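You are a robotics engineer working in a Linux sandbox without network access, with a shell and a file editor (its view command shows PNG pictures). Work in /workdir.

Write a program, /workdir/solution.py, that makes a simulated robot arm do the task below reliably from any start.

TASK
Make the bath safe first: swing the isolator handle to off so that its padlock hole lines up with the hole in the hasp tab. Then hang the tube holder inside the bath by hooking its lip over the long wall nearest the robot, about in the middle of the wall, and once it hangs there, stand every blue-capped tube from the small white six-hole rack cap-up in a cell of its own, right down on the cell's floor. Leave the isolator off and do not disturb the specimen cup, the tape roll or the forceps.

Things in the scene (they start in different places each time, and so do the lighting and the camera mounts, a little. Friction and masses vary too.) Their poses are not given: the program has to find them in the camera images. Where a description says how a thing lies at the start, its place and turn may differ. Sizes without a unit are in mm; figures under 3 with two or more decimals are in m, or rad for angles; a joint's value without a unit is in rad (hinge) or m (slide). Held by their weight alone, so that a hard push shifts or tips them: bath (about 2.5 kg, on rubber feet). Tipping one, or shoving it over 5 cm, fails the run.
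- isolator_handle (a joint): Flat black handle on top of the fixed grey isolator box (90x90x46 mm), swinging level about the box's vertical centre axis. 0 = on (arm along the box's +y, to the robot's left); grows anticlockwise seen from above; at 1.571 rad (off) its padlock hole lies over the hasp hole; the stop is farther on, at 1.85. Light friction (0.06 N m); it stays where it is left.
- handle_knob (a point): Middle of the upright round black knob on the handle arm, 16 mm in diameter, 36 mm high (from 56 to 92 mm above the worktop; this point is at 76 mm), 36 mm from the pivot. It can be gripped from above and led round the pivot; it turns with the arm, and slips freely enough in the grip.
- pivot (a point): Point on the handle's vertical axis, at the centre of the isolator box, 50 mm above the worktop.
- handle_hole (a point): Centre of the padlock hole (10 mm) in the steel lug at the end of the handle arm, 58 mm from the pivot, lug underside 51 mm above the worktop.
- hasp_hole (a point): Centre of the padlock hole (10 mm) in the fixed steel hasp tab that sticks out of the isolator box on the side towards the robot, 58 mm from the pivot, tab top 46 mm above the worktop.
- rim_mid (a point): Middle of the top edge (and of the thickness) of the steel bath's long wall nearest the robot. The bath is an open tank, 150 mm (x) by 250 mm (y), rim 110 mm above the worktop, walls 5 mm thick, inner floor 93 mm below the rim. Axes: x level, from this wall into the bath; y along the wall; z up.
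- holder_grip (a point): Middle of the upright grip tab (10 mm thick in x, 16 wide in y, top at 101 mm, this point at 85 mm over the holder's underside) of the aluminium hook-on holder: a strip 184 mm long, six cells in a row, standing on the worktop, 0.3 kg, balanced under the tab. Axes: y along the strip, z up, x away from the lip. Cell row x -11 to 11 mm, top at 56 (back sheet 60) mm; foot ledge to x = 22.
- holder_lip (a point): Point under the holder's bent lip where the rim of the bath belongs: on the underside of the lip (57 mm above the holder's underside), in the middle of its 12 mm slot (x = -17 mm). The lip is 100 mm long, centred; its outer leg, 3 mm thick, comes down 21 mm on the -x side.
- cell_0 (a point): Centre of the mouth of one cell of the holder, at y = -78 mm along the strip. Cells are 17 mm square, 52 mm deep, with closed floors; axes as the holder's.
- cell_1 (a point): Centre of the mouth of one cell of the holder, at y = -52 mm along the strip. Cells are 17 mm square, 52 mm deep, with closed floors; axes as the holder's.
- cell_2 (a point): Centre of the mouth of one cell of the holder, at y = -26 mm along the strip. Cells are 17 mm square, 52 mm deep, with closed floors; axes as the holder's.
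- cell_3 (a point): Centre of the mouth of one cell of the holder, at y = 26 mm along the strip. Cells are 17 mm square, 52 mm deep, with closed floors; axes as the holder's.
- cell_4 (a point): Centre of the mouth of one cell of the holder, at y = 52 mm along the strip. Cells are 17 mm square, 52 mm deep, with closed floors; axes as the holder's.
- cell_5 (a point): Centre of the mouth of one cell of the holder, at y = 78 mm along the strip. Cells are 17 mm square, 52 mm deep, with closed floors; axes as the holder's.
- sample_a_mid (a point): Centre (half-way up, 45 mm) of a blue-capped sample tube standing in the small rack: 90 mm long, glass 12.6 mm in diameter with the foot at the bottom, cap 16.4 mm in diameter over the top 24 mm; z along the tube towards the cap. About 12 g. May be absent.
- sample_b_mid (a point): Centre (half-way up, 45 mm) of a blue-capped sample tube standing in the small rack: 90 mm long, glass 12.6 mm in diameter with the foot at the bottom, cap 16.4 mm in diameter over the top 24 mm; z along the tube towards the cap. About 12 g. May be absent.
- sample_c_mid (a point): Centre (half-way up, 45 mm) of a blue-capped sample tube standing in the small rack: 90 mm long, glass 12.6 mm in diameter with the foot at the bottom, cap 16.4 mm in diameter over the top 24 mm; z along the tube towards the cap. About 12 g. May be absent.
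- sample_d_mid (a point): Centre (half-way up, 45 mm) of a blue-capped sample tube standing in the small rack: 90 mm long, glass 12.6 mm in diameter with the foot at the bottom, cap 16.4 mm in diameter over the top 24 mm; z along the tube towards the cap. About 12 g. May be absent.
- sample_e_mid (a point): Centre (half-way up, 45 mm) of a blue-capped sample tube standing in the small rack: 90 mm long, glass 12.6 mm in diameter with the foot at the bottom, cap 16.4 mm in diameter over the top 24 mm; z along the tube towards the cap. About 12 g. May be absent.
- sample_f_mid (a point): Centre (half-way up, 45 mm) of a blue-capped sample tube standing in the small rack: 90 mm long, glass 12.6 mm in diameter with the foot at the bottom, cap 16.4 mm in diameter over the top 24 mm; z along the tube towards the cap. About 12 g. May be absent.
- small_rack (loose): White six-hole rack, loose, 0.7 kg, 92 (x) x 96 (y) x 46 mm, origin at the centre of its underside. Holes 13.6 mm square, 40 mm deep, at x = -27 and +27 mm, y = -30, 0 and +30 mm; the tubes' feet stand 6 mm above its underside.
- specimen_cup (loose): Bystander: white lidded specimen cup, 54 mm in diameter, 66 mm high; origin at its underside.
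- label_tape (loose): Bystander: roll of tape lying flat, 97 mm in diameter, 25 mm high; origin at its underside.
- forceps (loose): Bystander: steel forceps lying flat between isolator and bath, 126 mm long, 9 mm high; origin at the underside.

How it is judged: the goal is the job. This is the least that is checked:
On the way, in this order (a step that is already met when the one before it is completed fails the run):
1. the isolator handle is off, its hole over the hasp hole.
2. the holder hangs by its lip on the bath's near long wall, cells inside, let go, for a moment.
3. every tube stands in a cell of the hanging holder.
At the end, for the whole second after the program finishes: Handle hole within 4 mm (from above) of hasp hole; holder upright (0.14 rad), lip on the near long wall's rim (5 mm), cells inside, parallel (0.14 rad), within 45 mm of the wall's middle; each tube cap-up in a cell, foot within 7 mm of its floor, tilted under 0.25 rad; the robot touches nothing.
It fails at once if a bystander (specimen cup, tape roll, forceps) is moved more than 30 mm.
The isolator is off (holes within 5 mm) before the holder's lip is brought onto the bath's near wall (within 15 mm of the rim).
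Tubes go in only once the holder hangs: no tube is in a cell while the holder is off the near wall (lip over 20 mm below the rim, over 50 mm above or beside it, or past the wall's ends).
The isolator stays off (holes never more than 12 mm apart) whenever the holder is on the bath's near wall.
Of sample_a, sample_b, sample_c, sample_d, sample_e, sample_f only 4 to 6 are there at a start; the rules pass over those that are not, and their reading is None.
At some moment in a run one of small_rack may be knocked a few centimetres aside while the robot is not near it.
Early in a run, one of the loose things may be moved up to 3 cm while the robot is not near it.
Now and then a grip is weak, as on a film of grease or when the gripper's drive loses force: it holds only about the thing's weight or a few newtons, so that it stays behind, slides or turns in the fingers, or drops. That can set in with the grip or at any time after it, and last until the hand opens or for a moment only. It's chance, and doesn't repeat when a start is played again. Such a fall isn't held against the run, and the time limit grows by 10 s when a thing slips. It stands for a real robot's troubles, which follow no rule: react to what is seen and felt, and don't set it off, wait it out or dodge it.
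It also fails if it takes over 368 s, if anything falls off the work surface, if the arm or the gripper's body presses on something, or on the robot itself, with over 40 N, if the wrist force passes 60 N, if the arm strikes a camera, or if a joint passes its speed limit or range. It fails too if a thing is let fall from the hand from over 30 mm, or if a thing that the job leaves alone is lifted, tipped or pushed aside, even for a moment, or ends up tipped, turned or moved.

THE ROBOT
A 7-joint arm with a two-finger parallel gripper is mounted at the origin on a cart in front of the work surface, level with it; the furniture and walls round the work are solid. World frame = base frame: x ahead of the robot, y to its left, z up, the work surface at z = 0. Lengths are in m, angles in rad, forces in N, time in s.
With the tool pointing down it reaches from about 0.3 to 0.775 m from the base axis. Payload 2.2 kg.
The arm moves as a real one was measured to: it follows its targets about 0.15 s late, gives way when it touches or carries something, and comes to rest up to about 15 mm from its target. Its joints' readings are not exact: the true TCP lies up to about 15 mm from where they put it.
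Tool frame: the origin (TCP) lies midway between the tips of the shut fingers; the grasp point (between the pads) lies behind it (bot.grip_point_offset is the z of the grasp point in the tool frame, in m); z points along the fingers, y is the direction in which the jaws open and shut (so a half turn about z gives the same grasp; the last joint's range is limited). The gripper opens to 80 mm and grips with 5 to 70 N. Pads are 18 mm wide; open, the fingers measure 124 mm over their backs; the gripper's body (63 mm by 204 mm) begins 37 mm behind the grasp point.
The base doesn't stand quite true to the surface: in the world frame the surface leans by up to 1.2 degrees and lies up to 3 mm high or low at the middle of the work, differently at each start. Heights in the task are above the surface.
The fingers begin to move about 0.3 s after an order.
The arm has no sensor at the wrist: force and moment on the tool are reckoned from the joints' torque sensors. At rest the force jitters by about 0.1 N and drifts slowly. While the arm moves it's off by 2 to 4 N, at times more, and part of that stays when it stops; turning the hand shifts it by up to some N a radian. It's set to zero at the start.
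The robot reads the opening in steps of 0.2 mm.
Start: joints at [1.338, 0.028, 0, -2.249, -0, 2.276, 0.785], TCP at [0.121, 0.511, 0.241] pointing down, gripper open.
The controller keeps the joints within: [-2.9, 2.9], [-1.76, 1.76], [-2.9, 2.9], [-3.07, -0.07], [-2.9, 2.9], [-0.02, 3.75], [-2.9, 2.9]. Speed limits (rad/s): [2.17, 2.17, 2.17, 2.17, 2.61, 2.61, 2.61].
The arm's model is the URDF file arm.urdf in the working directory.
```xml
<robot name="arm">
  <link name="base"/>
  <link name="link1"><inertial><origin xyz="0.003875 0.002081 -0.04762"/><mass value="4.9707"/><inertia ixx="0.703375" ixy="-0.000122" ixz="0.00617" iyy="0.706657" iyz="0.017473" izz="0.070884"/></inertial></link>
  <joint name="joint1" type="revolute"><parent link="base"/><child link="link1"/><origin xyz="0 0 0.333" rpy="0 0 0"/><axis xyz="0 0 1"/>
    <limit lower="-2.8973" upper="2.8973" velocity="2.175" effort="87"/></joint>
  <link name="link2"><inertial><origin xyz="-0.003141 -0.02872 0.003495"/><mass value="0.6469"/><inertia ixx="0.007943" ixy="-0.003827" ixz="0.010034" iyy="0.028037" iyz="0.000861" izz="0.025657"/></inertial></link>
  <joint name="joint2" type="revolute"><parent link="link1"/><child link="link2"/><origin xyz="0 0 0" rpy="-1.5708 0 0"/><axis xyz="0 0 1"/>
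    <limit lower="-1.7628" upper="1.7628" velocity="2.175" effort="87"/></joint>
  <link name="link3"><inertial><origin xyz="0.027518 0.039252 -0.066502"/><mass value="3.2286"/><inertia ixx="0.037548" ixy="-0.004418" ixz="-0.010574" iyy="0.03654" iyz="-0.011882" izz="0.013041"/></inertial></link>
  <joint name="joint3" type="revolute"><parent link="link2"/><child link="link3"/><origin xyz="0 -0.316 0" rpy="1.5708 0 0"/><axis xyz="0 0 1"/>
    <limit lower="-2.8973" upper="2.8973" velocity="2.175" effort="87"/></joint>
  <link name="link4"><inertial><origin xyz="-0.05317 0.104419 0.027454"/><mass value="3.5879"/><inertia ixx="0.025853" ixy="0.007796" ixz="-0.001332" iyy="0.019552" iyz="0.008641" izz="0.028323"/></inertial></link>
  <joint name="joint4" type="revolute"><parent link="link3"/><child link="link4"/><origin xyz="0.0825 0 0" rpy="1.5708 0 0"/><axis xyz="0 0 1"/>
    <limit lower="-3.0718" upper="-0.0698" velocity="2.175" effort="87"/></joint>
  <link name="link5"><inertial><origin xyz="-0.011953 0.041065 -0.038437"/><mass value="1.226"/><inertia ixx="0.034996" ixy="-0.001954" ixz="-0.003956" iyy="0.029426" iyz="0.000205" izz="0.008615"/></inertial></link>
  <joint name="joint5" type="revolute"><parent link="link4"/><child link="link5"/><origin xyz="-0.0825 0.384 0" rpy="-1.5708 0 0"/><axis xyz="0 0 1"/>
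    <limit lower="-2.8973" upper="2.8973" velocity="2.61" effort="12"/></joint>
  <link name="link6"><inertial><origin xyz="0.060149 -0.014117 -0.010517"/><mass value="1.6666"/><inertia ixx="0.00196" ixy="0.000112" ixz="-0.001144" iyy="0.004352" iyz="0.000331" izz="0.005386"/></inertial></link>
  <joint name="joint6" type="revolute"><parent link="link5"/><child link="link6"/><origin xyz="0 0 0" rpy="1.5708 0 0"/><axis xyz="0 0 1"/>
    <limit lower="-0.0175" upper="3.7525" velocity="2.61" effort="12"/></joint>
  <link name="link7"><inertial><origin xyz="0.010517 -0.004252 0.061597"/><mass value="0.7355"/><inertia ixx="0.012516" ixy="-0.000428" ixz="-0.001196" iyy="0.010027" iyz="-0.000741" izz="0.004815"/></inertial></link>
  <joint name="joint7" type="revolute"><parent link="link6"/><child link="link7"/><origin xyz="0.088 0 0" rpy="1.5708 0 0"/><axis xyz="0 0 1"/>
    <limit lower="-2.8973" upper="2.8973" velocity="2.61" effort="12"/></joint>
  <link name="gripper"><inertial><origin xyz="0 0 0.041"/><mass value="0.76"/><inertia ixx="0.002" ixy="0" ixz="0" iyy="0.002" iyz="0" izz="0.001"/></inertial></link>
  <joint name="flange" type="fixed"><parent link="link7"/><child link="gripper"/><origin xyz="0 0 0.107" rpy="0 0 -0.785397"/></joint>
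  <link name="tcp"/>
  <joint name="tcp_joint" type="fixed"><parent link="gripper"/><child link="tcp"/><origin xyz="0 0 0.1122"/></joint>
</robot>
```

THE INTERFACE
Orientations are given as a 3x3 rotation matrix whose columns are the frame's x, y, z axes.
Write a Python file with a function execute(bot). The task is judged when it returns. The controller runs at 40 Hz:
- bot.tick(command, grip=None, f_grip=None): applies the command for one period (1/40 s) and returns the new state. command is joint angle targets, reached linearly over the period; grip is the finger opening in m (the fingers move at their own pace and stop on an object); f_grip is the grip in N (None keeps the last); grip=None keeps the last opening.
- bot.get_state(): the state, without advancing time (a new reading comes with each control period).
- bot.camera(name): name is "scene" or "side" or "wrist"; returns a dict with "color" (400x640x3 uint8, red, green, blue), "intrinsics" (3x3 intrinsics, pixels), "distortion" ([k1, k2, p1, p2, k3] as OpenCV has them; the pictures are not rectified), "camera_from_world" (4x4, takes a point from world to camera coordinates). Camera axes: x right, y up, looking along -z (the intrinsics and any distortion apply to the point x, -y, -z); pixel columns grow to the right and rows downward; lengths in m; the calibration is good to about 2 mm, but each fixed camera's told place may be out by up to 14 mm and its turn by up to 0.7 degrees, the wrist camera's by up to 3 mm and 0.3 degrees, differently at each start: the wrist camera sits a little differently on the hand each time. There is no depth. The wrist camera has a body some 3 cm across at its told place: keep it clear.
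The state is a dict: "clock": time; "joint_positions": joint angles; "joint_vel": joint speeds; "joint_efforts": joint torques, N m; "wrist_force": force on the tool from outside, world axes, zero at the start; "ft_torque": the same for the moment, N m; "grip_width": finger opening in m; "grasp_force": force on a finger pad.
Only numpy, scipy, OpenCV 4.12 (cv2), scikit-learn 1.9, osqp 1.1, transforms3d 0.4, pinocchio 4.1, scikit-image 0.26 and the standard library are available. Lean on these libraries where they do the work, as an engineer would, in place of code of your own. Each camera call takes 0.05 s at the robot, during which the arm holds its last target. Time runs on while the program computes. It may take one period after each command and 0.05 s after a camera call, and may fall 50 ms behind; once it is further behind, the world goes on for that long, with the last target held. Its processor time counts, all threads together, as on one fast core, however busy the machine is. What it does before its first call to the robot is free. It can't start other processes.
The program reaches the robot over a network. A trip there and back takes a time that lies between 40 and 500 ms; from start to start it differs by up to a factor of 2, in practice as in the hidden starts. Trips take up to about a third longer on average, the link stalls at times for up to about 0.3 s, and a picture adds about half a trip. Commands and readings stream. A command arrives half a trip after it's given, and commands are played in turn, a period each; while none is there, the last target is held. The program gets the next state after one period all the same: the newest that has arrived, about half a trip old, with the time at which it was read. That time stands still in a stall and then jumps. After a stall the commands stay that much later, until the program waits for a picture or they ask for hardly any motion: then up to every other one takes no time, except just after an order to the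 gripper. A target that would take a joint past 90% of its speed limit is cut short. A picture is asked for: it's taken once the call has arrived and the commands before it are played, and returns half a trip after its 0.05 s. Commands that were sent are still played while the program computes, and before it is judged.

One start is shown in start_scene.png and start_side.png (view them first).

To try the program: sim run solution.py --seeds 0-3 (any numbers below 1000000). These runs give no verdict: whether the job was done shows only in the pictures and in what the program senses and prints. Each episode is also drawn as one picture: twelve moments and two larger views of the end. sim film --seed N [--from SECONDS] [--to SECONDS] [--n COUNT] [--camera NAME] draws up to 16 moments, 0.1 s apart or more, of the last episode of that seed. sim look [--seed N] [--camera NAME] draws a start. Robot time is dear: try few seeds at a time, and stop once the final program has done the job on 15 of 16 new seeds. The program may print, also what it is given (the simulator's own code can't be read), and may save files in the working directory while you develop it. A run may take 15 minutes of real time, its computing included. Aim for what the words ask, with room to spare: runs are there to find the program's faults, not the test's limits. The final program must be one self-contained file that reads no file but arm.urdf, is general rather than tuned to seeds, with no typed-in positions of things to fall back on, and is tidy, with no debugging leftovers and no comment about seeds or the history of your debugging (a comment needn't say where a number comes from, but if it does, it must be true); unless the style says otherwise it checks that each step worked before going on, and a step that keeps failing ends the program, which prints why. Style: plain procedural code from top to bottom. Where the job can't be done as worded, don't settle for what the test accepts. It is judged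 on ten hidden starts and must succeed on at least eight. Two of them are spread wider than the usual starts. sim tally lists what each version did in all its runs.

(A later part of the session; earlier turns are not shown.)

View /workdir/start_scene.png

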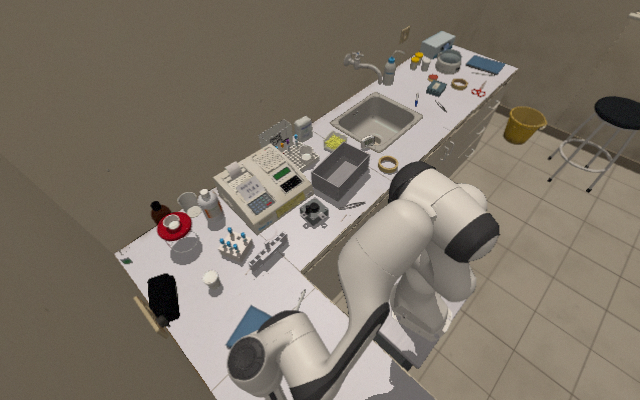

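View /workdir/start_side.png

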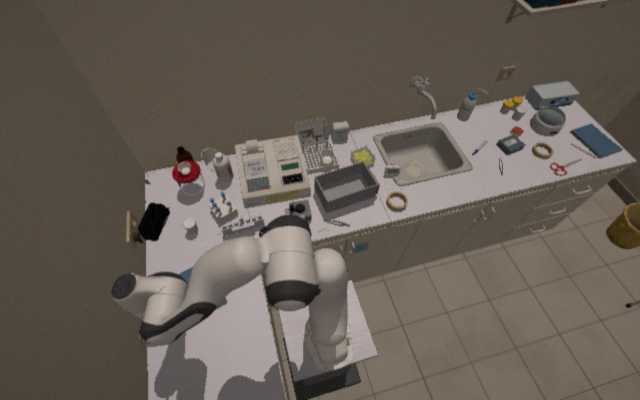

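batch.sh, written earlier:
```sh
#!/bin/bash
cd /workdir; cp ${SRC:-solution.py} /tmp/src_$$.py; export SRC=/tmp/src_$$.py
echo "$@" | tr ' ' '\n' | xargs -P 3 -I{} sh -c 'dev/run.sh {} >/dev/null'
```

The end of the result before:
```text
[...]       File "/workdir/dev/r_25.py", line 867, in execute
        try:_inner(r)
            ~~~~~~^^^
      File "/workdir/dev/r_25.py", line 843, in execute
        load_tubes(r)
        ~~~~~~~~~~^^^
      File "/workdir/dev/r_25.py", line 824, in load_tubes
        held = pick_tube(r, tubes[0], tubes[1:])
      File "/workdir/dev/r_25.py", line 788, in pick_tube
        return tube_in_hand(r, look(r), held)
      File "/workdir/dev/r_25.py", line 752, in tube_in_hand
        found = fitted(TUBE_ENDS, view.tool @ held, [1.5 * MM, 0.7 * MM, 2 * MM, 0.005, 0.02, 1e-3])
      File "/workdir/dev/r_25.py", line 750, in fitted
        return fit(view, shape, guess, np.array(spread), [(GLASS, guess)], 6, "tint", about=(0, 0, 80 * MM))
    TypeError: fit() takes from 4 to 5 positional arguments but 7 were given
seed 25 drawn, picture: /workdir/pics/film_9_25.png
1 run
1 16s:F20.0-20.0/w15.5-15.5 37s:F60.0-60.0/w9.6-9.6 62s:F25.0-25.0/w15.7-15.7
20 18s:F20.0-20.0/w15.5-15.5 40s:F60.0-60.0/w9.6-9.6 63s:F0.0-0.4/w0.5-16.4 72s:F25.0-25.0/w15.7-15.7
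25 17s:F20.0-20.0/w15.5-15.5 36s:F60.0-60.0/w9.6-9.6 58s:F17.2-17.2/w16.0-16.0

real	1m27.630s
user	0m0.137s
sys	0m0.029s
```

```bash
cd /workdir; python3 - <<'E'
s=open('dev/rec.py').read()
s=s.replace("def fit(view,shape,guess,spread,others=(),**k):\n","def fit(view,shape,guess,spread,others=(),reach=8,channel='clear',about=(0,0,0)):\n    k=dict(reach=reach,channel=channel,about=about)\n");open('dev/rec.py','w').write(s)
E
cat > /tmp/t.py <<'E'
import sys; sys.path.insert(0,'dev')
from ov import *
ims=[]
for s in (11,23):
    log,pics,fits=load(s)
    for n,p in enumerate(pics):
        f=[f for f in fits if f['n']==n and f['shape']=='TUBE']
        if not f:continue
        v=view_of(p);g=f[0]['guess']
        F=fit(v,TUBE_ENDS,g,np.array([1.5*MM,.7*MM,2*MM,.005,.02,1e-3]),[(GLASS,g)],6,'tint',about=(0,0,.08))
        ft=fit(v,FOOT,F.pose,np.array([1e-4]*3+[1e-3]*3),[(GLASS,F.pose)],2,'tint');c=fit(v,CAP,F.pose,np.array([1e-4]*3+[1e-3]*3),[(GLASS,F.pose)],2,'tint')
        print(s,n,round(F.score,2),round(ft.score,2),round(c.score,2),apart(g,F.pose)*1e3)
        if len(ims)<10 and n%5 in(1,2) and (s==23 or n<24):ims.append(overlay(v,[(TUBE_ENDS,F.pose,[(GLASS,F.pose)],'tint')],crop=(335,205,450,400)))
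sheet(ims,'/tmp/a.png')
log,pics,fits=load(20)
print([(round(l[1]['clock'],1),round(l[1]['grasp_force'],2),round(l[1]['grip_width']*1e3,1)) for l in log if 63<l[1]['clock']<67][::5])
E
python3 /tmp/t.py
```

View /tmp/a.png

```text
11 16 0.72 0.98 0.6 [ 0.44  0.12  0.57  1.41 -0.52 -0.  ]
11 17 0.83 0.88 0.79 [ 0.45  0.    0.25  0.56 -3.33 -0.  ]
11 21 0.84 0.99 0.72 [ 0.45 -0.1   0.09  0.05 -1.47 -0.  ]
11 22 0.9 0.94 0.87 [ 0.47 -0.14 -0.14 -0.85 -4.97 -0.  ]
11 26 0.82 0.98 0.72 [ 0.46 -0.29 -0.34 -1.58 -3.02 -0.  ]
11 27 0.9 0.99 0.87 [ 0.49 -0.29 -0.51 -2.25 -5.63 -0.  ]
11 31 0.56 0.36 0.68 [-0.25 -0.06 -0.02  0.48  3.89 -0.  ]
11 32 0.66 0.73 0.62 [-0.06 -0.24 -0.26 -2.13 -1.36 -0.  ]
11 36 0.58 0.31 0.77 [-0.2  -0.12 -0.41 -0.08  3.73 -0.  ]
11 37 0.84 0.79 0.87 [ 0.06 -0.29 -0.72 -2.63 -3.41 -0.  ]
23 16 0.53 0.34 0.69 [ 0.45 -0.13  0.07  0.47 -0.99 -0.  ]
23 17 0.79 0.88 0.72 [ 0.79 -0.46 -0.07 -1.69 -5.46 -0.  ]
23 21 0.57 0.33 0.8 [ 0.17 -0.04 -0.13  0.38 -1.24 -0.  ]
23 22 0.83 0.88 0.82 [ 0.41 -0.37 -0.4  -2.07 -5.93  0.  ]
23 26 0.57 0.33 0.78 [ 0.33 -0.08 -0.02  0.31 -1.94 -0.  ]
23 27 0.71 0.68 0.79 [ 0.38 -0.12 -0.22 -0.41 -3.31 -0.  ]
23 31 0.86 0.99 0.67 [ 0.81  0.1   0.15  1.4  -3.43 -0.  ]
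23 32 0.81 0.99 0.69 [ 0.87  0.03  0.09  0.83 -3.76 -0.  ]
23 36 0.87 0.99 0.78 [-0.06 -0.2  -0.11 -1.9  -3.14 -0.  ]
23 37 0.85 0.99 0.74 [ 0.05 -0.24 -0.11 -2.22 -3.85 -0.  ]
23 41 0.82 0.99 0.77 [-0.17 -0.27 -0.25 -2.48 -3.21  0.  ]
23 42 0.85 0.99 0.78 [-0.1  -0.33 -0.32 -2.78 -3.89 -0.  ]
[(63.0, 0.0, 32.0), (63.1, 0.0, 32.0), (63.3, 0.0, 29.1), (63.4, 0.0, 17.9), (63.5, 25.0, 15.7), (63.6, 1.86, 16.2), (63.8, 0.44, 16.4), (63.9, 0.44, 16.4), (64.0, 0.44, 16.4), (64.1, 0.44, 16.4), (64.3, 0.44, 16.2), (64.4, 0.43, 16.2), (64.5, 0.0, 3.8), (64.6, 0.0, 0.5), (64.8, 0.0, 0.5), (64.9, 0.0, 0.5), (65.0, 0.0, 0.5), (65.1, 0.0, 0.5), (65.6, 0.0, 0.5), (65.7, 0.0, 0.5), (65.8, 0.0, 0.5), (65.9, 0.0, 0.5), (66.1, 0.0, 3.8), (66.2, 0.0, 14.6), (66.3, 0.0, 27.7), (66.4, 0.0, 31.7), (66.6, 0.0, 32.0), (66.7, 0.0, 32.0), (66.8, 0.0, 32.0), (66.9, 0.0, 32.0)]
```

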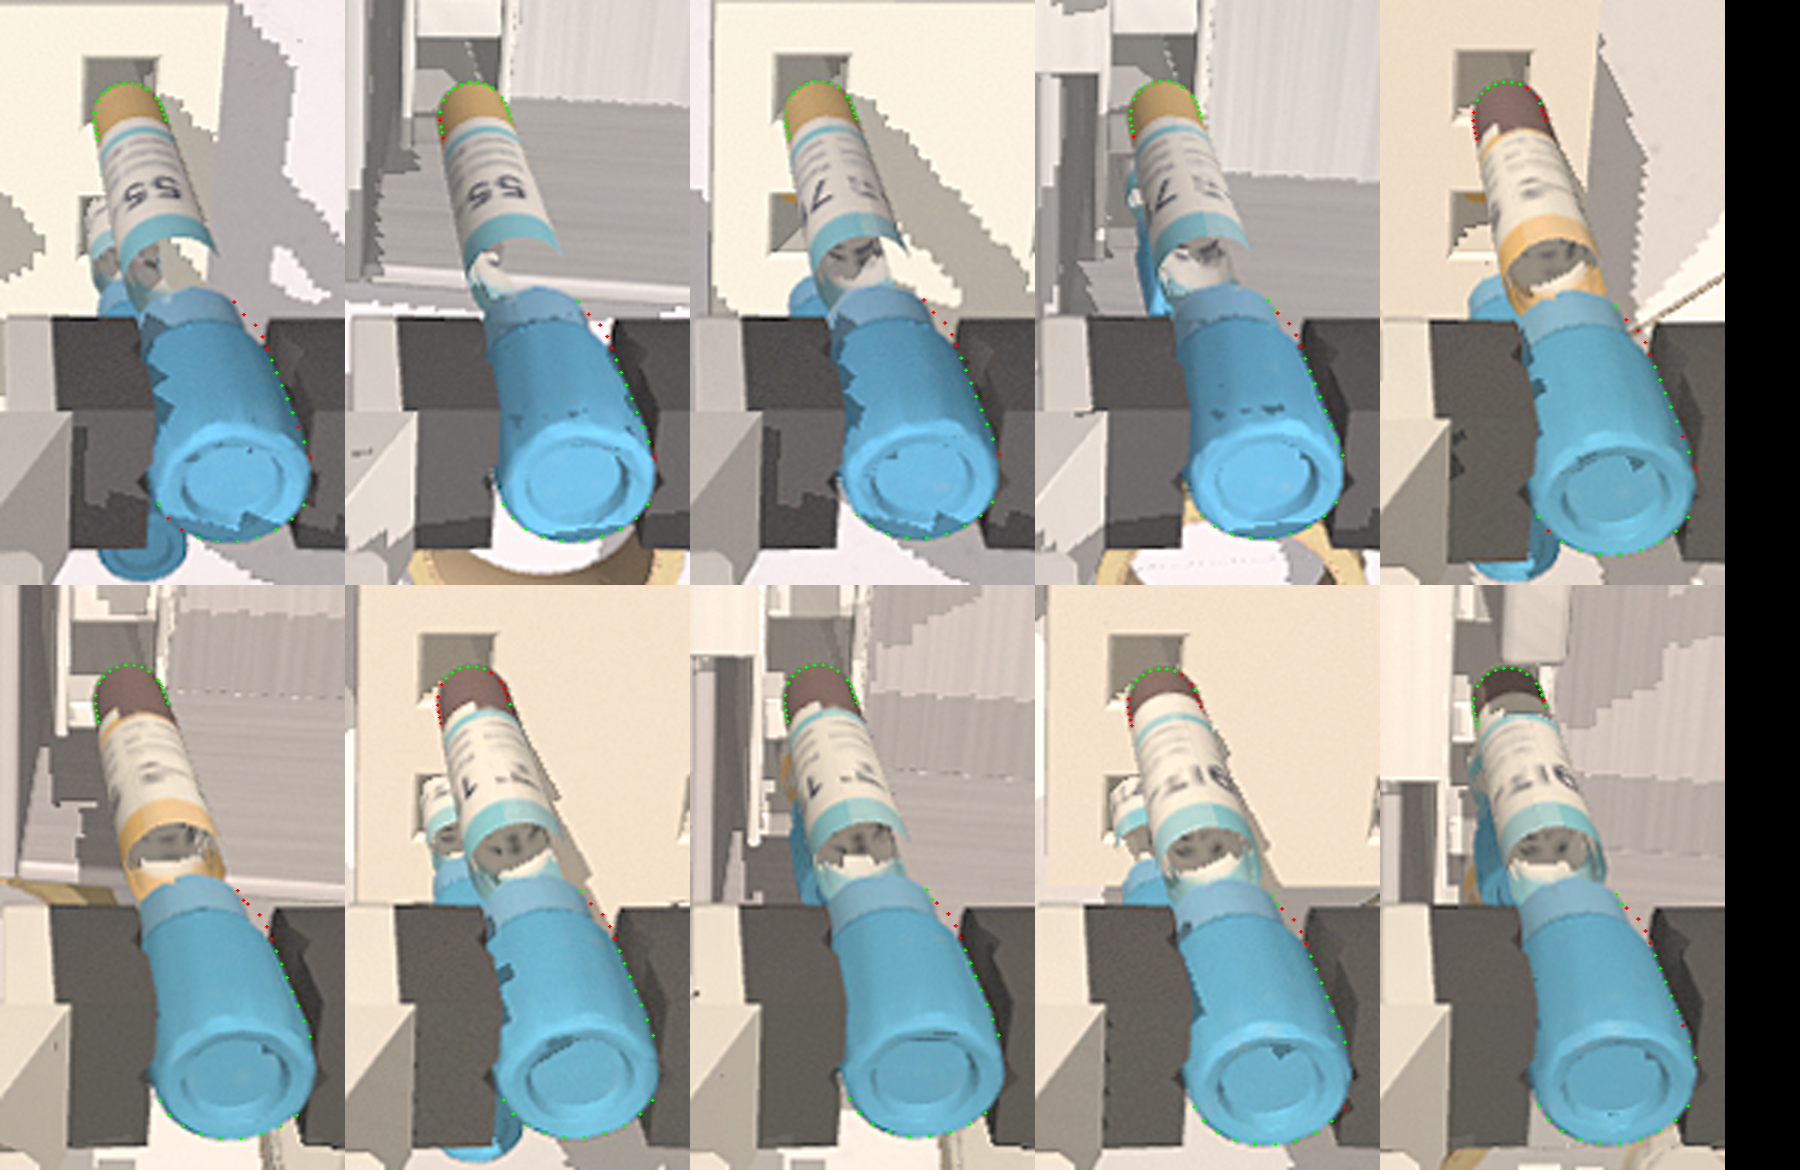

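```bash
cd /workdir; cat > dev/ed.py <<'E'
s=open('/workdir/solution.py').read()
def rep(a,b):
    global s
    assert s.count(a)==1,(s.count(a),a)
    s=s.replace(a,b)
def between(a,b,new):
    global s
    i=s.index(a);j=s.index(b,i) if b else len(s);s=s[:i]+new+s[j:]
def save(): open('/workdir/solution.py','w').write(s)
E
PYTHONPATH=dev python3 - <<'E'
from ed import *
rep('''    view = SimpleNamespace(image=image, tint=np.dstack([blue - red, red - blue]).clip(0), caps=caps, valid=valid,
''','''    tint = np.dstack([(blue - red).clip(0), (red - blue).clip(0), 0.15 * (red.mean() + blue.mean() - red - blue)])
    view = SimpleNamespace(image=image, tint=tint, caps=caps, valid=valid,
''')
between("    def fitted(shape, guess, spread):","def over_rack",'''    middle = np.array([0, 0, 80 * MM])

    def fitted(shape, guess):
        spread = np.array([1.5 * MM, 0.7 * MM, 2 * MM, 0.005, 0.02, 1e-3])
        return fit(view, shape, guess, spread, [(GLASS, guess)], 6, "tint", about=middle)

    found = fitted(TUBE_ENDS, view.tool @ held)
    if found.score < 0.6:
        cap = max((fitted(CAP, view.tool @ held @ frame(x=shift * MM, z=-slide * MM))
                   for slide in range(-6, 19, 3) for shift in (-3, 0, 3)), key=lambda f: f.score).pose
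        turned = max((fitted(TUBE_ENDS, nudged(cap @ frame(*middle), np.array([0, 0, 0, 0, turn, 0])) @ frame(*-middle))
                      for turn in np.arange(-0.48, 0.5, 0.04)), key=lambda f: f.score)
        print("DBG slip?", found.score, turned.score)
        found = turned if turned.score > found.score + 0.08 else found
    print("DBG tube", found.score, apart(view.tool @ held, found.pose) * 1e3, r.state["grasp_force"])
    return inv(view.tool) @ found.pose


''')
rep('''def holding_torque(''','''def take_hold(r, width, force):
    """Close on a thing of the given width; a grip that feels weak is made again. Returns whether the thing is held."""
    relax(r)
    for _ in range(3):
        if abs(grip(r, 0, force) - width) > 3 * MM:
            return False
        print("DBG hold", r.state["grip_width"], r.state["grasp_force"])
        if r.state["grasp_force"] > 0.8 * force:
            break
        grip(r, width + 10 * MM)
    return r.state["grasp_force"] > 0


def holding_torque(''')
rep('''        relax(r)
        if abs(grip(r, 0, 20) - 16 * MM) < 3 * MM:''','''        if take_hold(r, 16 * MM, 20):''')
rep('''    relax(r)
    grip(r, 0, 60)
''','''    if not take_hold(r, 10 * MM, 60):
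        let_go(r, 36 * MM, 0.05)
        return None
''')
rep('''    relax(r)
    grip(r, 0, 25)
''','''    if not take_hold(r, 16 * MM, 25):
        let_go(r, 32 * MM, 0.05)
        return None
''')
rep("hooked(-4.5, 5), hooked(-4.5, -1.5)","hooked(-3, 5), hooked(-3, -1.5)")
rep('''    r.hung = tool(r) @ held
    let_go(r, 36 * MM, 0.06)''','''    r.hung = tool(r) @ held
    let_go(r, 46 * MM, 0.06)''')
save()
E
cat > dev/sum.sh <<'E'
#!/bin/bash
cd /workdir
for s in "$@"; do echo "== $(head -1 data/out_$s.txt) $(sed -n 2p data/out_$s.txt | sed 's/.*{/{/')"; python3 - $s <<'P'
import sys,re,collections
L=open(f'data/out_{sys.argv[1]}.txt').read().split('\n')[3:];m=collections.defaultdict(list)
for l in L:
    w=l.split()
    if not w or w[0] in('seed','1'):continue
    if w[0]!='DBG' or w[1] in('slip?','stopped','stray','note'):print(l);continue
    if w[1]=='locate':m[w[2]].append(float(w[3]))
    elif w[1] in('pads','handle','held','bath','hung','cap','tube'):m[w[1]+'_'].append(float(w[2]))
    elif w[1]=='kalman':m['kal'].append(-float(w[2]))
    if w[1]=='handle':ang=w[3]
    if w[1]=='hung':hung=l[l.index('['):]
    if w[1]=='tubes':m['n'].append(w[2]+'/'+w[3])
n=m.pop('n',[]);print('   min',{k:round(min(v),2) for k,v in m.items()},n,globals().get('ang','')[:5],globals().get('hung'))
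P
python3 dev/grips.py $s; done
E
chmod +x dev/sum.sh; time dev/batch.sh 1 20 25 27 21 12; dev/sum.sh 1 20 25 27 21 12
```

```text
== seed 1: ran (142.7 s, 4.28 s of it while the program computed) {'wrist_N': 4.32, 'joint_speed': 0.47}
   min {'pads_': 0.67, 'kal': -5.6, 'isolator': 0.75, 'handle_': 0.77, 'bath': 0.86, 'holder': 0.82, 'held_': 0.73, 'bath_': 0.88, 'hung_': 0.79, 'rack': 0.69, 'cap_': 0.58, 'tube_': 0.62} ['4/0', '3/1', '2/2', '1/3', '0/4'] 1.576 [  3.58   0.43   0.63   2.12 125.4    2.03]
1 15s:F20.0-20.0/w15.5-15.5 37s:F60.0-60.0/w9.6-9.6 61s:F25.0-25.0/w15.7-15.7 84s:F25.0-25.0/w15.7-15.7 106s:F25.0-25.0/w15.7-15.7 125s:F25.0-25.0/w15.7-15.7
== seed 20: ran (145.85 s, 5.72 s of it while the program computed) {'wrist_N': 3.6, 'joint_speed': 0.46}
    DBG slip? 0.47067448 0.6814407
   min {'pads_': 0.93, 'kal': -4.8, 'isolator': 0.74, 'handle_': 0.64, 'bath': 0.88, 'holder': 0.68, 'held_': 0.61, 'bath_': 0.75, 'hung_': 0.72, 'rack': 0.73, 'cap_': 0.68, 'tube_': 0.65} ['4/0', '3/1', '2/2', '1/3', '0/4'] 1.587 [  3.57  -0.87   0.73   0.05 128.07   0.15]
20 18s:F20.0-20.0/w15.5-15.5 40s:F60.0-60.0/w9.6-9.6 63s:F0.9-25.0/w15.7-16.2 85s:F25.0-25.0/w15.7-15.7 106s:F25.0-25.0/w15.7-15.7 128s:F25.0-25.0/w15.7-15.7
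== seed 25: ran (192.02 s, 5.4 s of it while the program computed) {'wrist_N': 3.64, 'joint_speed': 0.46}
   min {'pads_': 0.66, 'kal': -16.1, 'isolator': 0.79, 'handle_': 0.41, 'bath': 0.84, 'holder': 0.69, 'held_': 0.81, 'bath_': 0.49, 'hung_': 0.72, 'rack': 0.73, 'cap_': 0.56, 'tube_': 0.68} ['6/0', '5/1', '4/2', '3/3', '2/4', '1/5', '0/6'] 1.587 [  2.48   0.02  -0.05   0.89 123.75   3.21]
25 15s:F20.0-20.0/w15.5-15.5 30s:F20.0-20.0/w15.5-15.5 47s:F60.0-60.0/w9.6-9.6 70s:F25.0-25.0/w15.7-15.7 92s:F25.0-25.0/w15.7-15.7 113s:F25.0-25.0/w15.7-15.7 133s:F25.0-25.0/w15.7-15.7 154s:F25.0-25.0/w15.7-15.7 175s:F25.0-25.0/w15.7-15.7
== seed 27: ran (59.1 s, 3.12 s of it while the program computed) {'wrist_N': 4.36, 'joint_speed': 0.48}
    Stopped: the rack is no longer to be seen where it was
   min {'pads_': 0.78, 'kal': -74.0, 'isolator': 0.79, 'handle_': 0.76, 'bath': 0.97, 'holder': 0.8, 'held_': 0.69, 'bath_': 0.92, 'hung_': 0.88, 'rack': 0.3} [] 1.577 [  3.41   0.02   0.23   1.98 121.46   0.58]
27 17s:F20.0-20.0/w15.5-15.5 37s:F60.0-60.0/w9.6-9.6
== seed 21: ran (11.47 s, 2.91 s of it while the program computed) {'wrist_N': 1.13, 'joint_speed': 0.42}
    Stopped: the rack was not found
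   min {'pads_': 0.9, 'kal': -7.5} []  None
21
== seed 12: ran (176.29 s, 5.73 s of it while the program computed) {'wrist_N': 3.44, 'joint_speed': 0.5}
   min {'pads_': 0.9, 'kal': -3.3, 'isolator': 0.81, 'handle_': 0.77, 'bath': 0.95, 'holder': 0.78, 'held_': 0.77, 'bath_': 0.85, 'hung_': 0.87, 'rack': 0.54, 'cap_': 0.71, 'tube_': 0.64} ['5/0', '4/1', '3/2', '2/3', '1/4', '0/5'] 1.571 [  3.51  -0.42   0.55  -0.11 126.98  -0.55]
12 18s:F20.0-20.0/w15.5-15.5 39s:F60.0-60.0/w9.6-9.6 62s:F25.0-25.0/w15.7-15.7 85s:F25.0-25.0/w15.7-15.7 109s:F25.0-25.0/w15.7-15.7 133s:F25.0-25.0/w15.7-15.7 156s:F25.0-25.0/w15.7-15.7

real	7m2.473s
user	0m0.295s
sys	0m0.100s
```

```bash
cd /workdir; grep -e "survey.*rack" -e "locate rack" data/out_21.txt data/out_27.txt; grep -e handle -e arc -e "locate iso" -e kalman data/out_25.txt; grep -m6 -e slip -e "tube " -e inserted data/out_20.txt; cat > /tmp/t.py <<'E'
import sys; sys.path.insert(0,'dev')
from ov import *
ims=[]
def add(s,n,shape,f=3,pad=40):
    log,pics,fits=load(s);v=view_of(pics[n]);fs=[f for f in fits if f['n']==n and f['shape']==shape];F=max(fs,key=lambda f:f['score']);v.camera,v.tool=F['camera'],F['tool']
    ims.append(overlay(v,[(getattr(S,shape),F['pose'],[(getattr(S,s),T) for s,T in F['others']],F['k']['channel'])],txt=f'{s} {n} %.2f'%F['score'],f=f,pad=pad))
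for s,ns in ((21,(2,)),(27,(2,14,15))):
    log,pics,fits=load(s)
    for n in ns:ims.append(pics[n]['color'][...,::-1])
add(21,2,'RACK');add(27,2,'RACK')
for n in (5,6,7):add(25,n,'HANDLE')
add(20,17,'TUBE_ENDS')
sheet(ims,'/tmp/a.png',1920)
E
python3 /tmp/t.py
```

View /tmp/a.png

```text
data/out_21.txt:    DBG survey 0.32 rack 0.23 0.18 [0.68 0.14 0.01]
data/out_21.txt:    DBG survey 0.02 rack 0.33 0.38 [ 0.48 -0.03 -0.01]
data/out_21.txt:    DBG survey -0.28 rack 0.25 0.3 [ 0.62 -0.22 -0.01]
data/out_27.txt:    DBG survey 0.32 rack 0.33 0.37 [0.61 0.29 0.02]
data/out_27.txt:    DBG survey 0.02 rack 0.36 0.47 [ 0.52  0.12 -0.01]
data/out_27.txt:    DBG survey -0.28 rack 0.26 0.29 [ 0.52 -0.2   0.02]
data/out_27.txt:    DBG locate rack 0.29686415 [ 5.49  1.47  6.31  2.65 -0.68 -1.45]
data/out_27.txt:    DBG locate rack 0.37416014 [ 1.8   1.19 -7.9   0.41 -1.87 -3.69]
    DBG kalman 2.1
    DBG kalman 0.8
    DBG kalman 5.5
    DBG kalman 1.6
    DBG kalman 0.7
    DBG locate isolator 0.7935832 [ -5.81   3.2   -0.66   0.7    0.93 -15.43]
    DBG kalman 1.6
    DBG handle 0.8450172 0.043191711917364164 12.4667
    DBG arc end [ 0.22 -0.33  0.21 -0.91 -4.35 -3.33]
    DBG locate isolator 0.79398507 [ 0.13 -0.24 -0.57 -1.43 -0.75 -0.33]
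    DBG kalman 1.5
    DBG handle 0.4134381 1.6081194755714243 24.725
    DBG arc end [ 0.26 -0.01 -0.23 -0.54 -2.06  2.62]
    DBG locate isolator 0.78950495 [-0.01 -0.05 -0.02 -0.5   0.49  0.24]
    DBG kalman 0.5
    DBG handle 0.64967895 1.587437446944817 37.3417
    DBG kalman 2.5
    DBG kalman 9.9
    DBG kalman 16.1
    DBG tube 0.7603674 [ 0.03 -0.16 -0.07 -1.18 -0.25 -0.  ] 24.993181228637695
    DBG slip? 0.47067448 0.6814407
    DBG tube 0.6814407 [ 0.73  0.38 -3.88  1.03  1.3  -0.  ] 25.00009775161743
    DBG inserted [ 0.05  0.26  1.98  1.04 -1.3   0.89] 74.0833
    DBG tube 0.8451061 [-0.32  0.01 -0.07 -0.3   2.62 -0.  ] 24.986519515514374
    DBG tube 0.8156955 [ 0.21 -0.27 -0.15 -2.21 -3.83 -0.  ] 24.986302256584167
```

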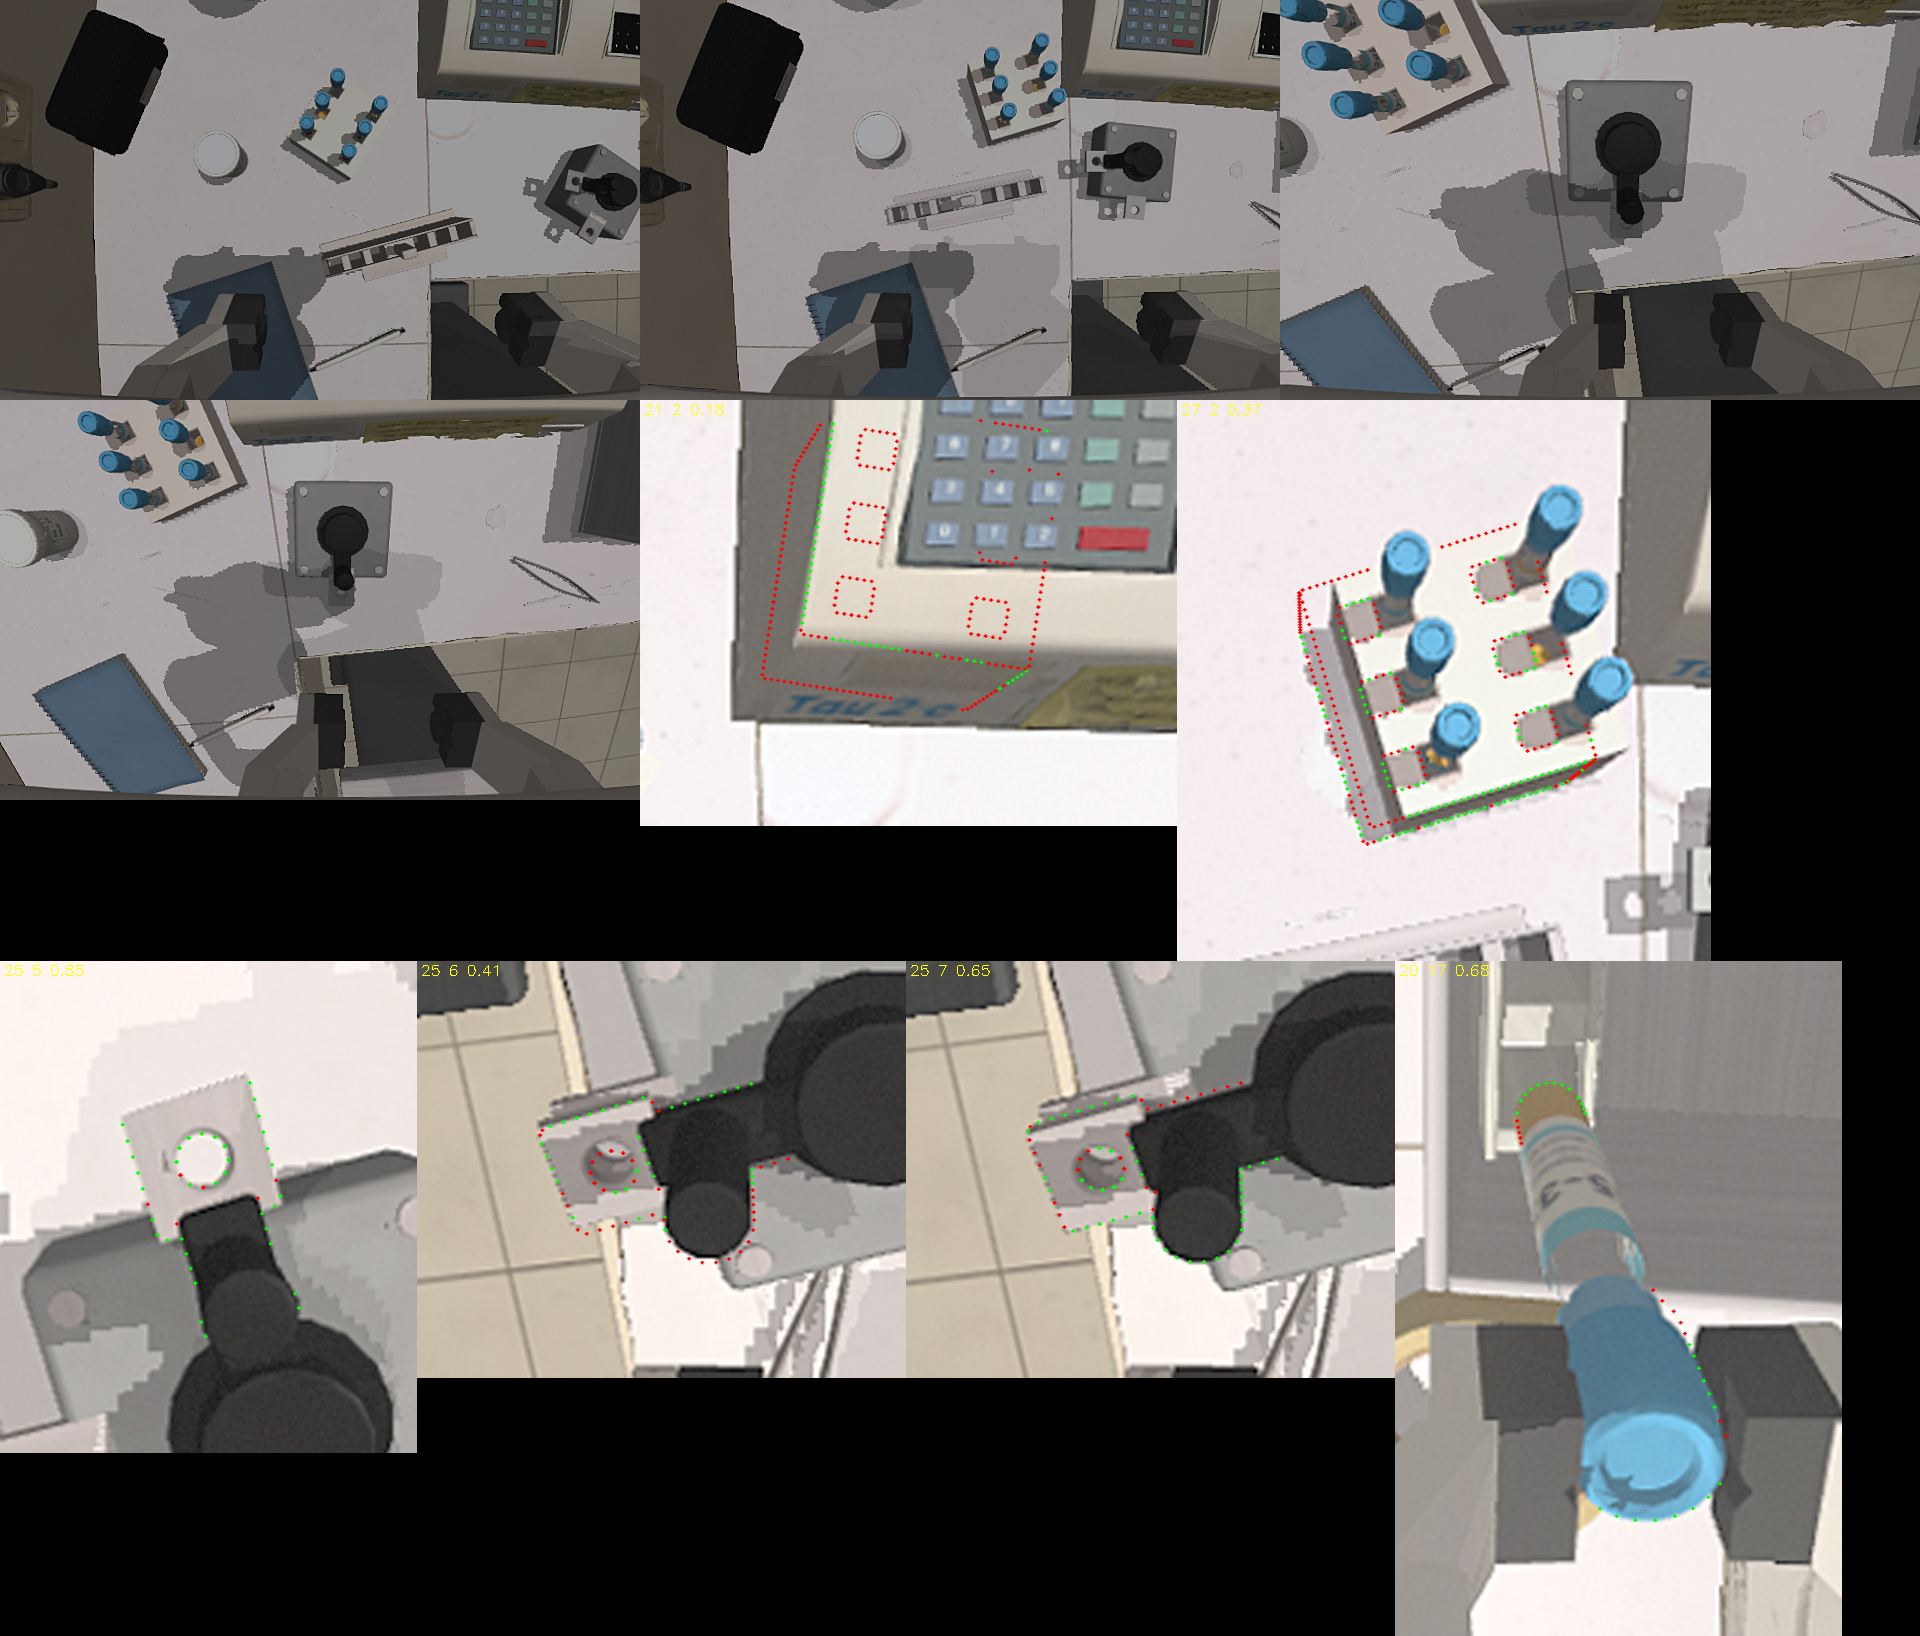

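```bash
cd /workdir; PYTHONPATH=dev python3 - <<'E'
from ed import *
between("HOLES = [","VIVID =","")
rep(''', "rack": (RACK, 46 * MM)}''','}')
rep("from scipy.optimize import approx_fprime\n","from scipy.optimize import approx_fprime\nfrom skimage.feature import peak_local_max\n")
rep('''def search(view, name''','''def laid_flat(view, image, corner, size, cell, height):
    """The picture as seen from straight above on the level `height`: `size` cells square, from `corner` on."""
    H = view.K @ inv(view.camera)[:3] @ [[cell, 0, corner[0]], [0, cell, corner[1]], [0, 0, height], [0, 0, 1]]
    return cv2.warpPerspective(image, H, (size, size), flags=cv2.INTER_LINEAR | cv2.WARP_INVERSE_MAP)


def cap_spots(view, centre, radius, height):
    """Places (x, y) of the blue blobs that have a cap's size if they lie at `height`."""
    corner = np.asarray(centre[:2]) - radius
    flat = laid_flat(view, view.caps * view.valid, corner, int(2 * radius / MM), MM, height)
    depth = cv2.distanceTransform((flat > 0.5).astype(np.uint8), cv2.DIST_L2, 5)
    peaks = peak_local_max(cv2.GaussianBlur(depth, (0, 0), 2.5), min_distance=18, threshold_abs=4.0, p_norm=2)
    return [corner + np.array([column, row]) * MM for row, column in peaks if 6 < depth[row, column] < 11.5]


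def search(view, name''')
between("    H = view.K @ inv(view.camera)[:3] @ [[cell, 0, corner[0]], [0, cell, corner[1]], [0, 0, ground","    slope = (cv2.Sobel",'''    flat, usable = (laid_flat(view, image, corner, 2 * n + 1, cell, ground + height)
                    for image in (np.log(cv2.GaussianBlur(view.image, (0, 0), 0.8) + 8), view.clear))
''')
rep("found.pose if r.hung is not None else calibrate(r, view, name, found)","calibrate(r, view, name, found)")
between("def survey(r)","def read_isolator",'''CAP_LEVEL = 87 * MM


def survey(r):
    """Sweep the camera along the worktop and find isolator, bath, holder and the rack's cluster of caps."""
    best, cluster = {}, []
    for y in (0.32, 0.02, -0.28):
        go(r, hand((0.44, y, 0.33), 0, 0.35))
        view = look(r)
        for name in THINGS:
            rough, found = best_match(view, name, (0.52, y), 0.18, np.arange(-0.9, 0.9, 0.05), LOOSELY)
            print("DBG survey", y, name, round(rough, 2), round(found.score, 2), found.pose[:3, 3])
            if rough * found.score > best.get(name, (0.17,))[0]:
                best[name] = rough * found.score, inv(view.camera) @ found.pose, found, view
        spots = cap_spots(view, (0.55, y), 0.22, CAP_LEVEL)
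        cluster = max([cluster] + [[b for b in spots if norm(b - a) < 0.09] for a in spots], key=len)
    if len(cluster) < 3:
        raise Failed("the rack's tubes were not found")
    r.rack = np.mean(cluster, axis=0)
    print("DBG note cluster", len(cluster), r.rack)
    for name in THINGS:
        if name not in best:
            raise Failed(f"the {name} was not found")
        _, seen, found, view = best[name]
        view.camera = camera_pose(r, r.belief, view.q)
        found.pose = view.camera @ seen
        r.places[name] = levelled(calibrate(r, view, name, found))


def viewpoint(r, spot, height, yaw):
    """Pose of the downward hand, at `height`, that puts the camera straight over `spot`."""
    T = hand((*spot[:2], height), yaw)
    return T @ frame(*-r.mount[:2, 3])


''')
between("    for x, y, turn in ((-10","        view = look(r)",'''    for turn in (1.3, 0.3, 2.0):
        place = r.places["isolator"]
        travel(r, viewpoint(r, apply(place, (-30 * MM, 10 * MM, 0)), 0.15, yaw_of(place) + turn), 0.15)
''')
rep('''        if found.score > 0.4:
            return yaw_of(inv''','''        if found.score > 0.5:
            return yaw_of(inv''')
between("def handy_yaw","# ---------------------------------------------------------------- the job","")
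between("def over_rack","    print(\"DBG cap\"",'''def standing_tube(view, spot, neighbours):
    """Fit the cap of a tube that stands in the rack near `spot`."""
    others = [(CAP, frame(*other, 6 * MM)) for other in neighbours]
    return fit(view, CAP, frame(*spot, 6 * MM), np.array([3 * MM, 3 * MM, 1 * MM, 1e-3, 1e-3, 1e-3]), others, channel="tint")


def tubes_in_rack(r, height=0.21):
    """Places (x, y) of the tubes that stand in the rack, which may have been moved."""
    tick(r, grip=30 * MM)
    travel(r, viewpoint(r, r.rack, height, np.pi / 2), 0.21)
    view = look(r)
    spots = cap_spots(view, r.rack, 0.14, CAP_LEVEL)
    fits = [standing_tube(view, spot, spots[:i] + spots[i + 1:]) for i, spot in enumerate(spots)]
    print("DBG caps", np.array([f.score for f in fits]), np.array([f.pose[2, 3] for f in fits]) * 1e3)
    tubes = [found.pose[:2, 3] for found in fits if found.score > 0.4]
    if tubes:
        r.rack = np.mean(tubes, axis=0)
    return tubes


def choose_grasp(tubes):
    """Index of the tube to take, and the hand's yaw: fingers clear of the other caps, and none in the camera's way."""
    def merit(choice):
        index, yaw = choice
        local = [apply(inv(frame(*tubes[index], 0, yaw)), (*other, 0)) / MM for other in tubes[:index] + tubes[index + 1:]]
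        room = min([16] + [norm([max(0, abs(x) - 10.5), max(0, abs(y) - 29)]) for x, y, _ in local])
        return room - 3 * any(0 < x < 45 and abs(y) < 25 for x, y, _ in local) - abs(yaw - np.pi / 3)

    return max(((index, yaw) for index in range(len(tubes)) for yaw in np.arange(-0.5, 2.7, 0.1)), key=merit)


def pick_tube(r, tubes):
    """Draw a tube out of the rack by its cap. Returns its pose in the tool frame, or None if it did not come."""
    index, yaw = choose_grasp(tubes)
    go(r, hand((*tubes[index], 0.113), yaw))
    found = standing_tube(look(r), tubes[index], tubes[:index] + tubes[index + 1:])
''')
between("    print(\"DBG cap\"","def in_cell",'''    print("DBG cap", found.score, (found.pose[:3, 3] - [*tubes[index], 0.006]) * 1e3, yaw)
    if found.score < 0.4:
        return None
    tube = frame(*found.pose[:3, 3], yaw)
    arrive(r, tube @ hand((0, 0, 0.097), 0))
    if not move(r, tube @ hand((0, 0, 0.071), 0), speed=0.05, limit=6) or not take_hold(r, 16 * MM, 25):
        let_go(r, 30 * MM, 0.05)
        return None
    held = inv(tool(r)) @ tube
    held[1, 3] = 0.0
    go(r, raised(tool(r), 0.05), speed=0.06)
    return tube_in_hand(r, look(r), held)


''')
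rep("pick_tube(r, tubes[0], tubes[1:])","pick_tube(r, tubes)")
save()
E
sed -i 's/places=dict(r.places),/places=dict(r.places),rack=getattr(r,"rack",None),/' dev/rec.py
cat > /tmp/t.py <<'E'
import sys,time; sys.path.insert(0,'dev')
from ov import *
for s in (0,1,11,23,20,25,27,21,12):
    log,pics,fits=load(s);out=[]
    for n,p in enumerate(pics):
        if 'survey' in p['stack'] and 'q' in p:
            v=view_of(p);sp=cap_spots(v,(.55,v.tool[1,3]),.22,CAP_LEVEL);out.append('S%d/%d'%(max([0]+[sum(norm(a-b)<.09 for b in sp) for a in sp]),len(sp)))
        if 'tubes_in_rack' in p['stack'] and s!=27:
            v=view_of(p);t=time.time();sp=cap_spots(v,p['places']['rack'][:2,3],.14,CAP_LEVEL);F=[standing_tube(v,x,sp[:i]+sp[i+1:]) for i,x in enumerate(sp)]
            out.append(str(np.array([f.score for f in F])));
            if sp: c=choose_grasp([f.pose[:2,3] for f in F]);out.append('%.1f'%c[1])
    print(s,*out)
E
python3 /tmp/t.py
```

```text
0 S5/5 S0/0 S0/0
1 S4/4 S0/0 S0/0 [0.78 0.85 0.75 0.66] 1.0 [0.83 0.7  0.73] 1.0 [0.85 0.64] 1.0 [0.85] 1.0 []
11 S5/5 S0/0 S0/0 [0.82 0.64 0.68 0.54 0.74] 0.5 [0.88 0.77 0.61 0.76] 0.5 [0.9  0.7  0.62] 1.0 [0.84 0.63] 0.5 [0.9] 1.0 []
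23 S6/6 S0/0 S0/0 [0.86 0.71 0.58 0.81 0.77 0.76] 1.0 [0.86 0.65 0.72 0.74 0.89] 1.0 [0.75 0.68 0.72 0.82] 1.0 [0.82 0.77 0.68] 1.0 [0.86 0.7 ] 1.0 [0.7] 1.0 []
20 S4/4 S0/0 S0/0 [0.83 0.78 0.6  0.56] 1.0 [0.83 0.62 0.58] 1.0 [0.81 0.65] 1.0 [0.85] 1.0 []
25 S6/6 S0/0 S0/0 [0.86 0.86 0.86 0.54 0.62 0.77] 1.0 [0.84 0.92 0.82 0.62 0.62] 1.0 [0.95 0.86 0.79 0.62] 1.0 [0.84 0.88 0.88] 1.0 [0.86 0.9 ] 1.0 [0.88] 1.0 []
27 S6/6 S0/0 S0/0
21 S6/6 S0/0 S0/0
12 S5/5 S0/0 S0/0 [0.72 0.6  0.77 0.58 0.59] 0.3 [0.72 0.73 0.62 1.  ] 1.0 [0.7  0.8  0.58] 1.0 [0.8  0.76] 1.0 [0.74] 1.0 []
```

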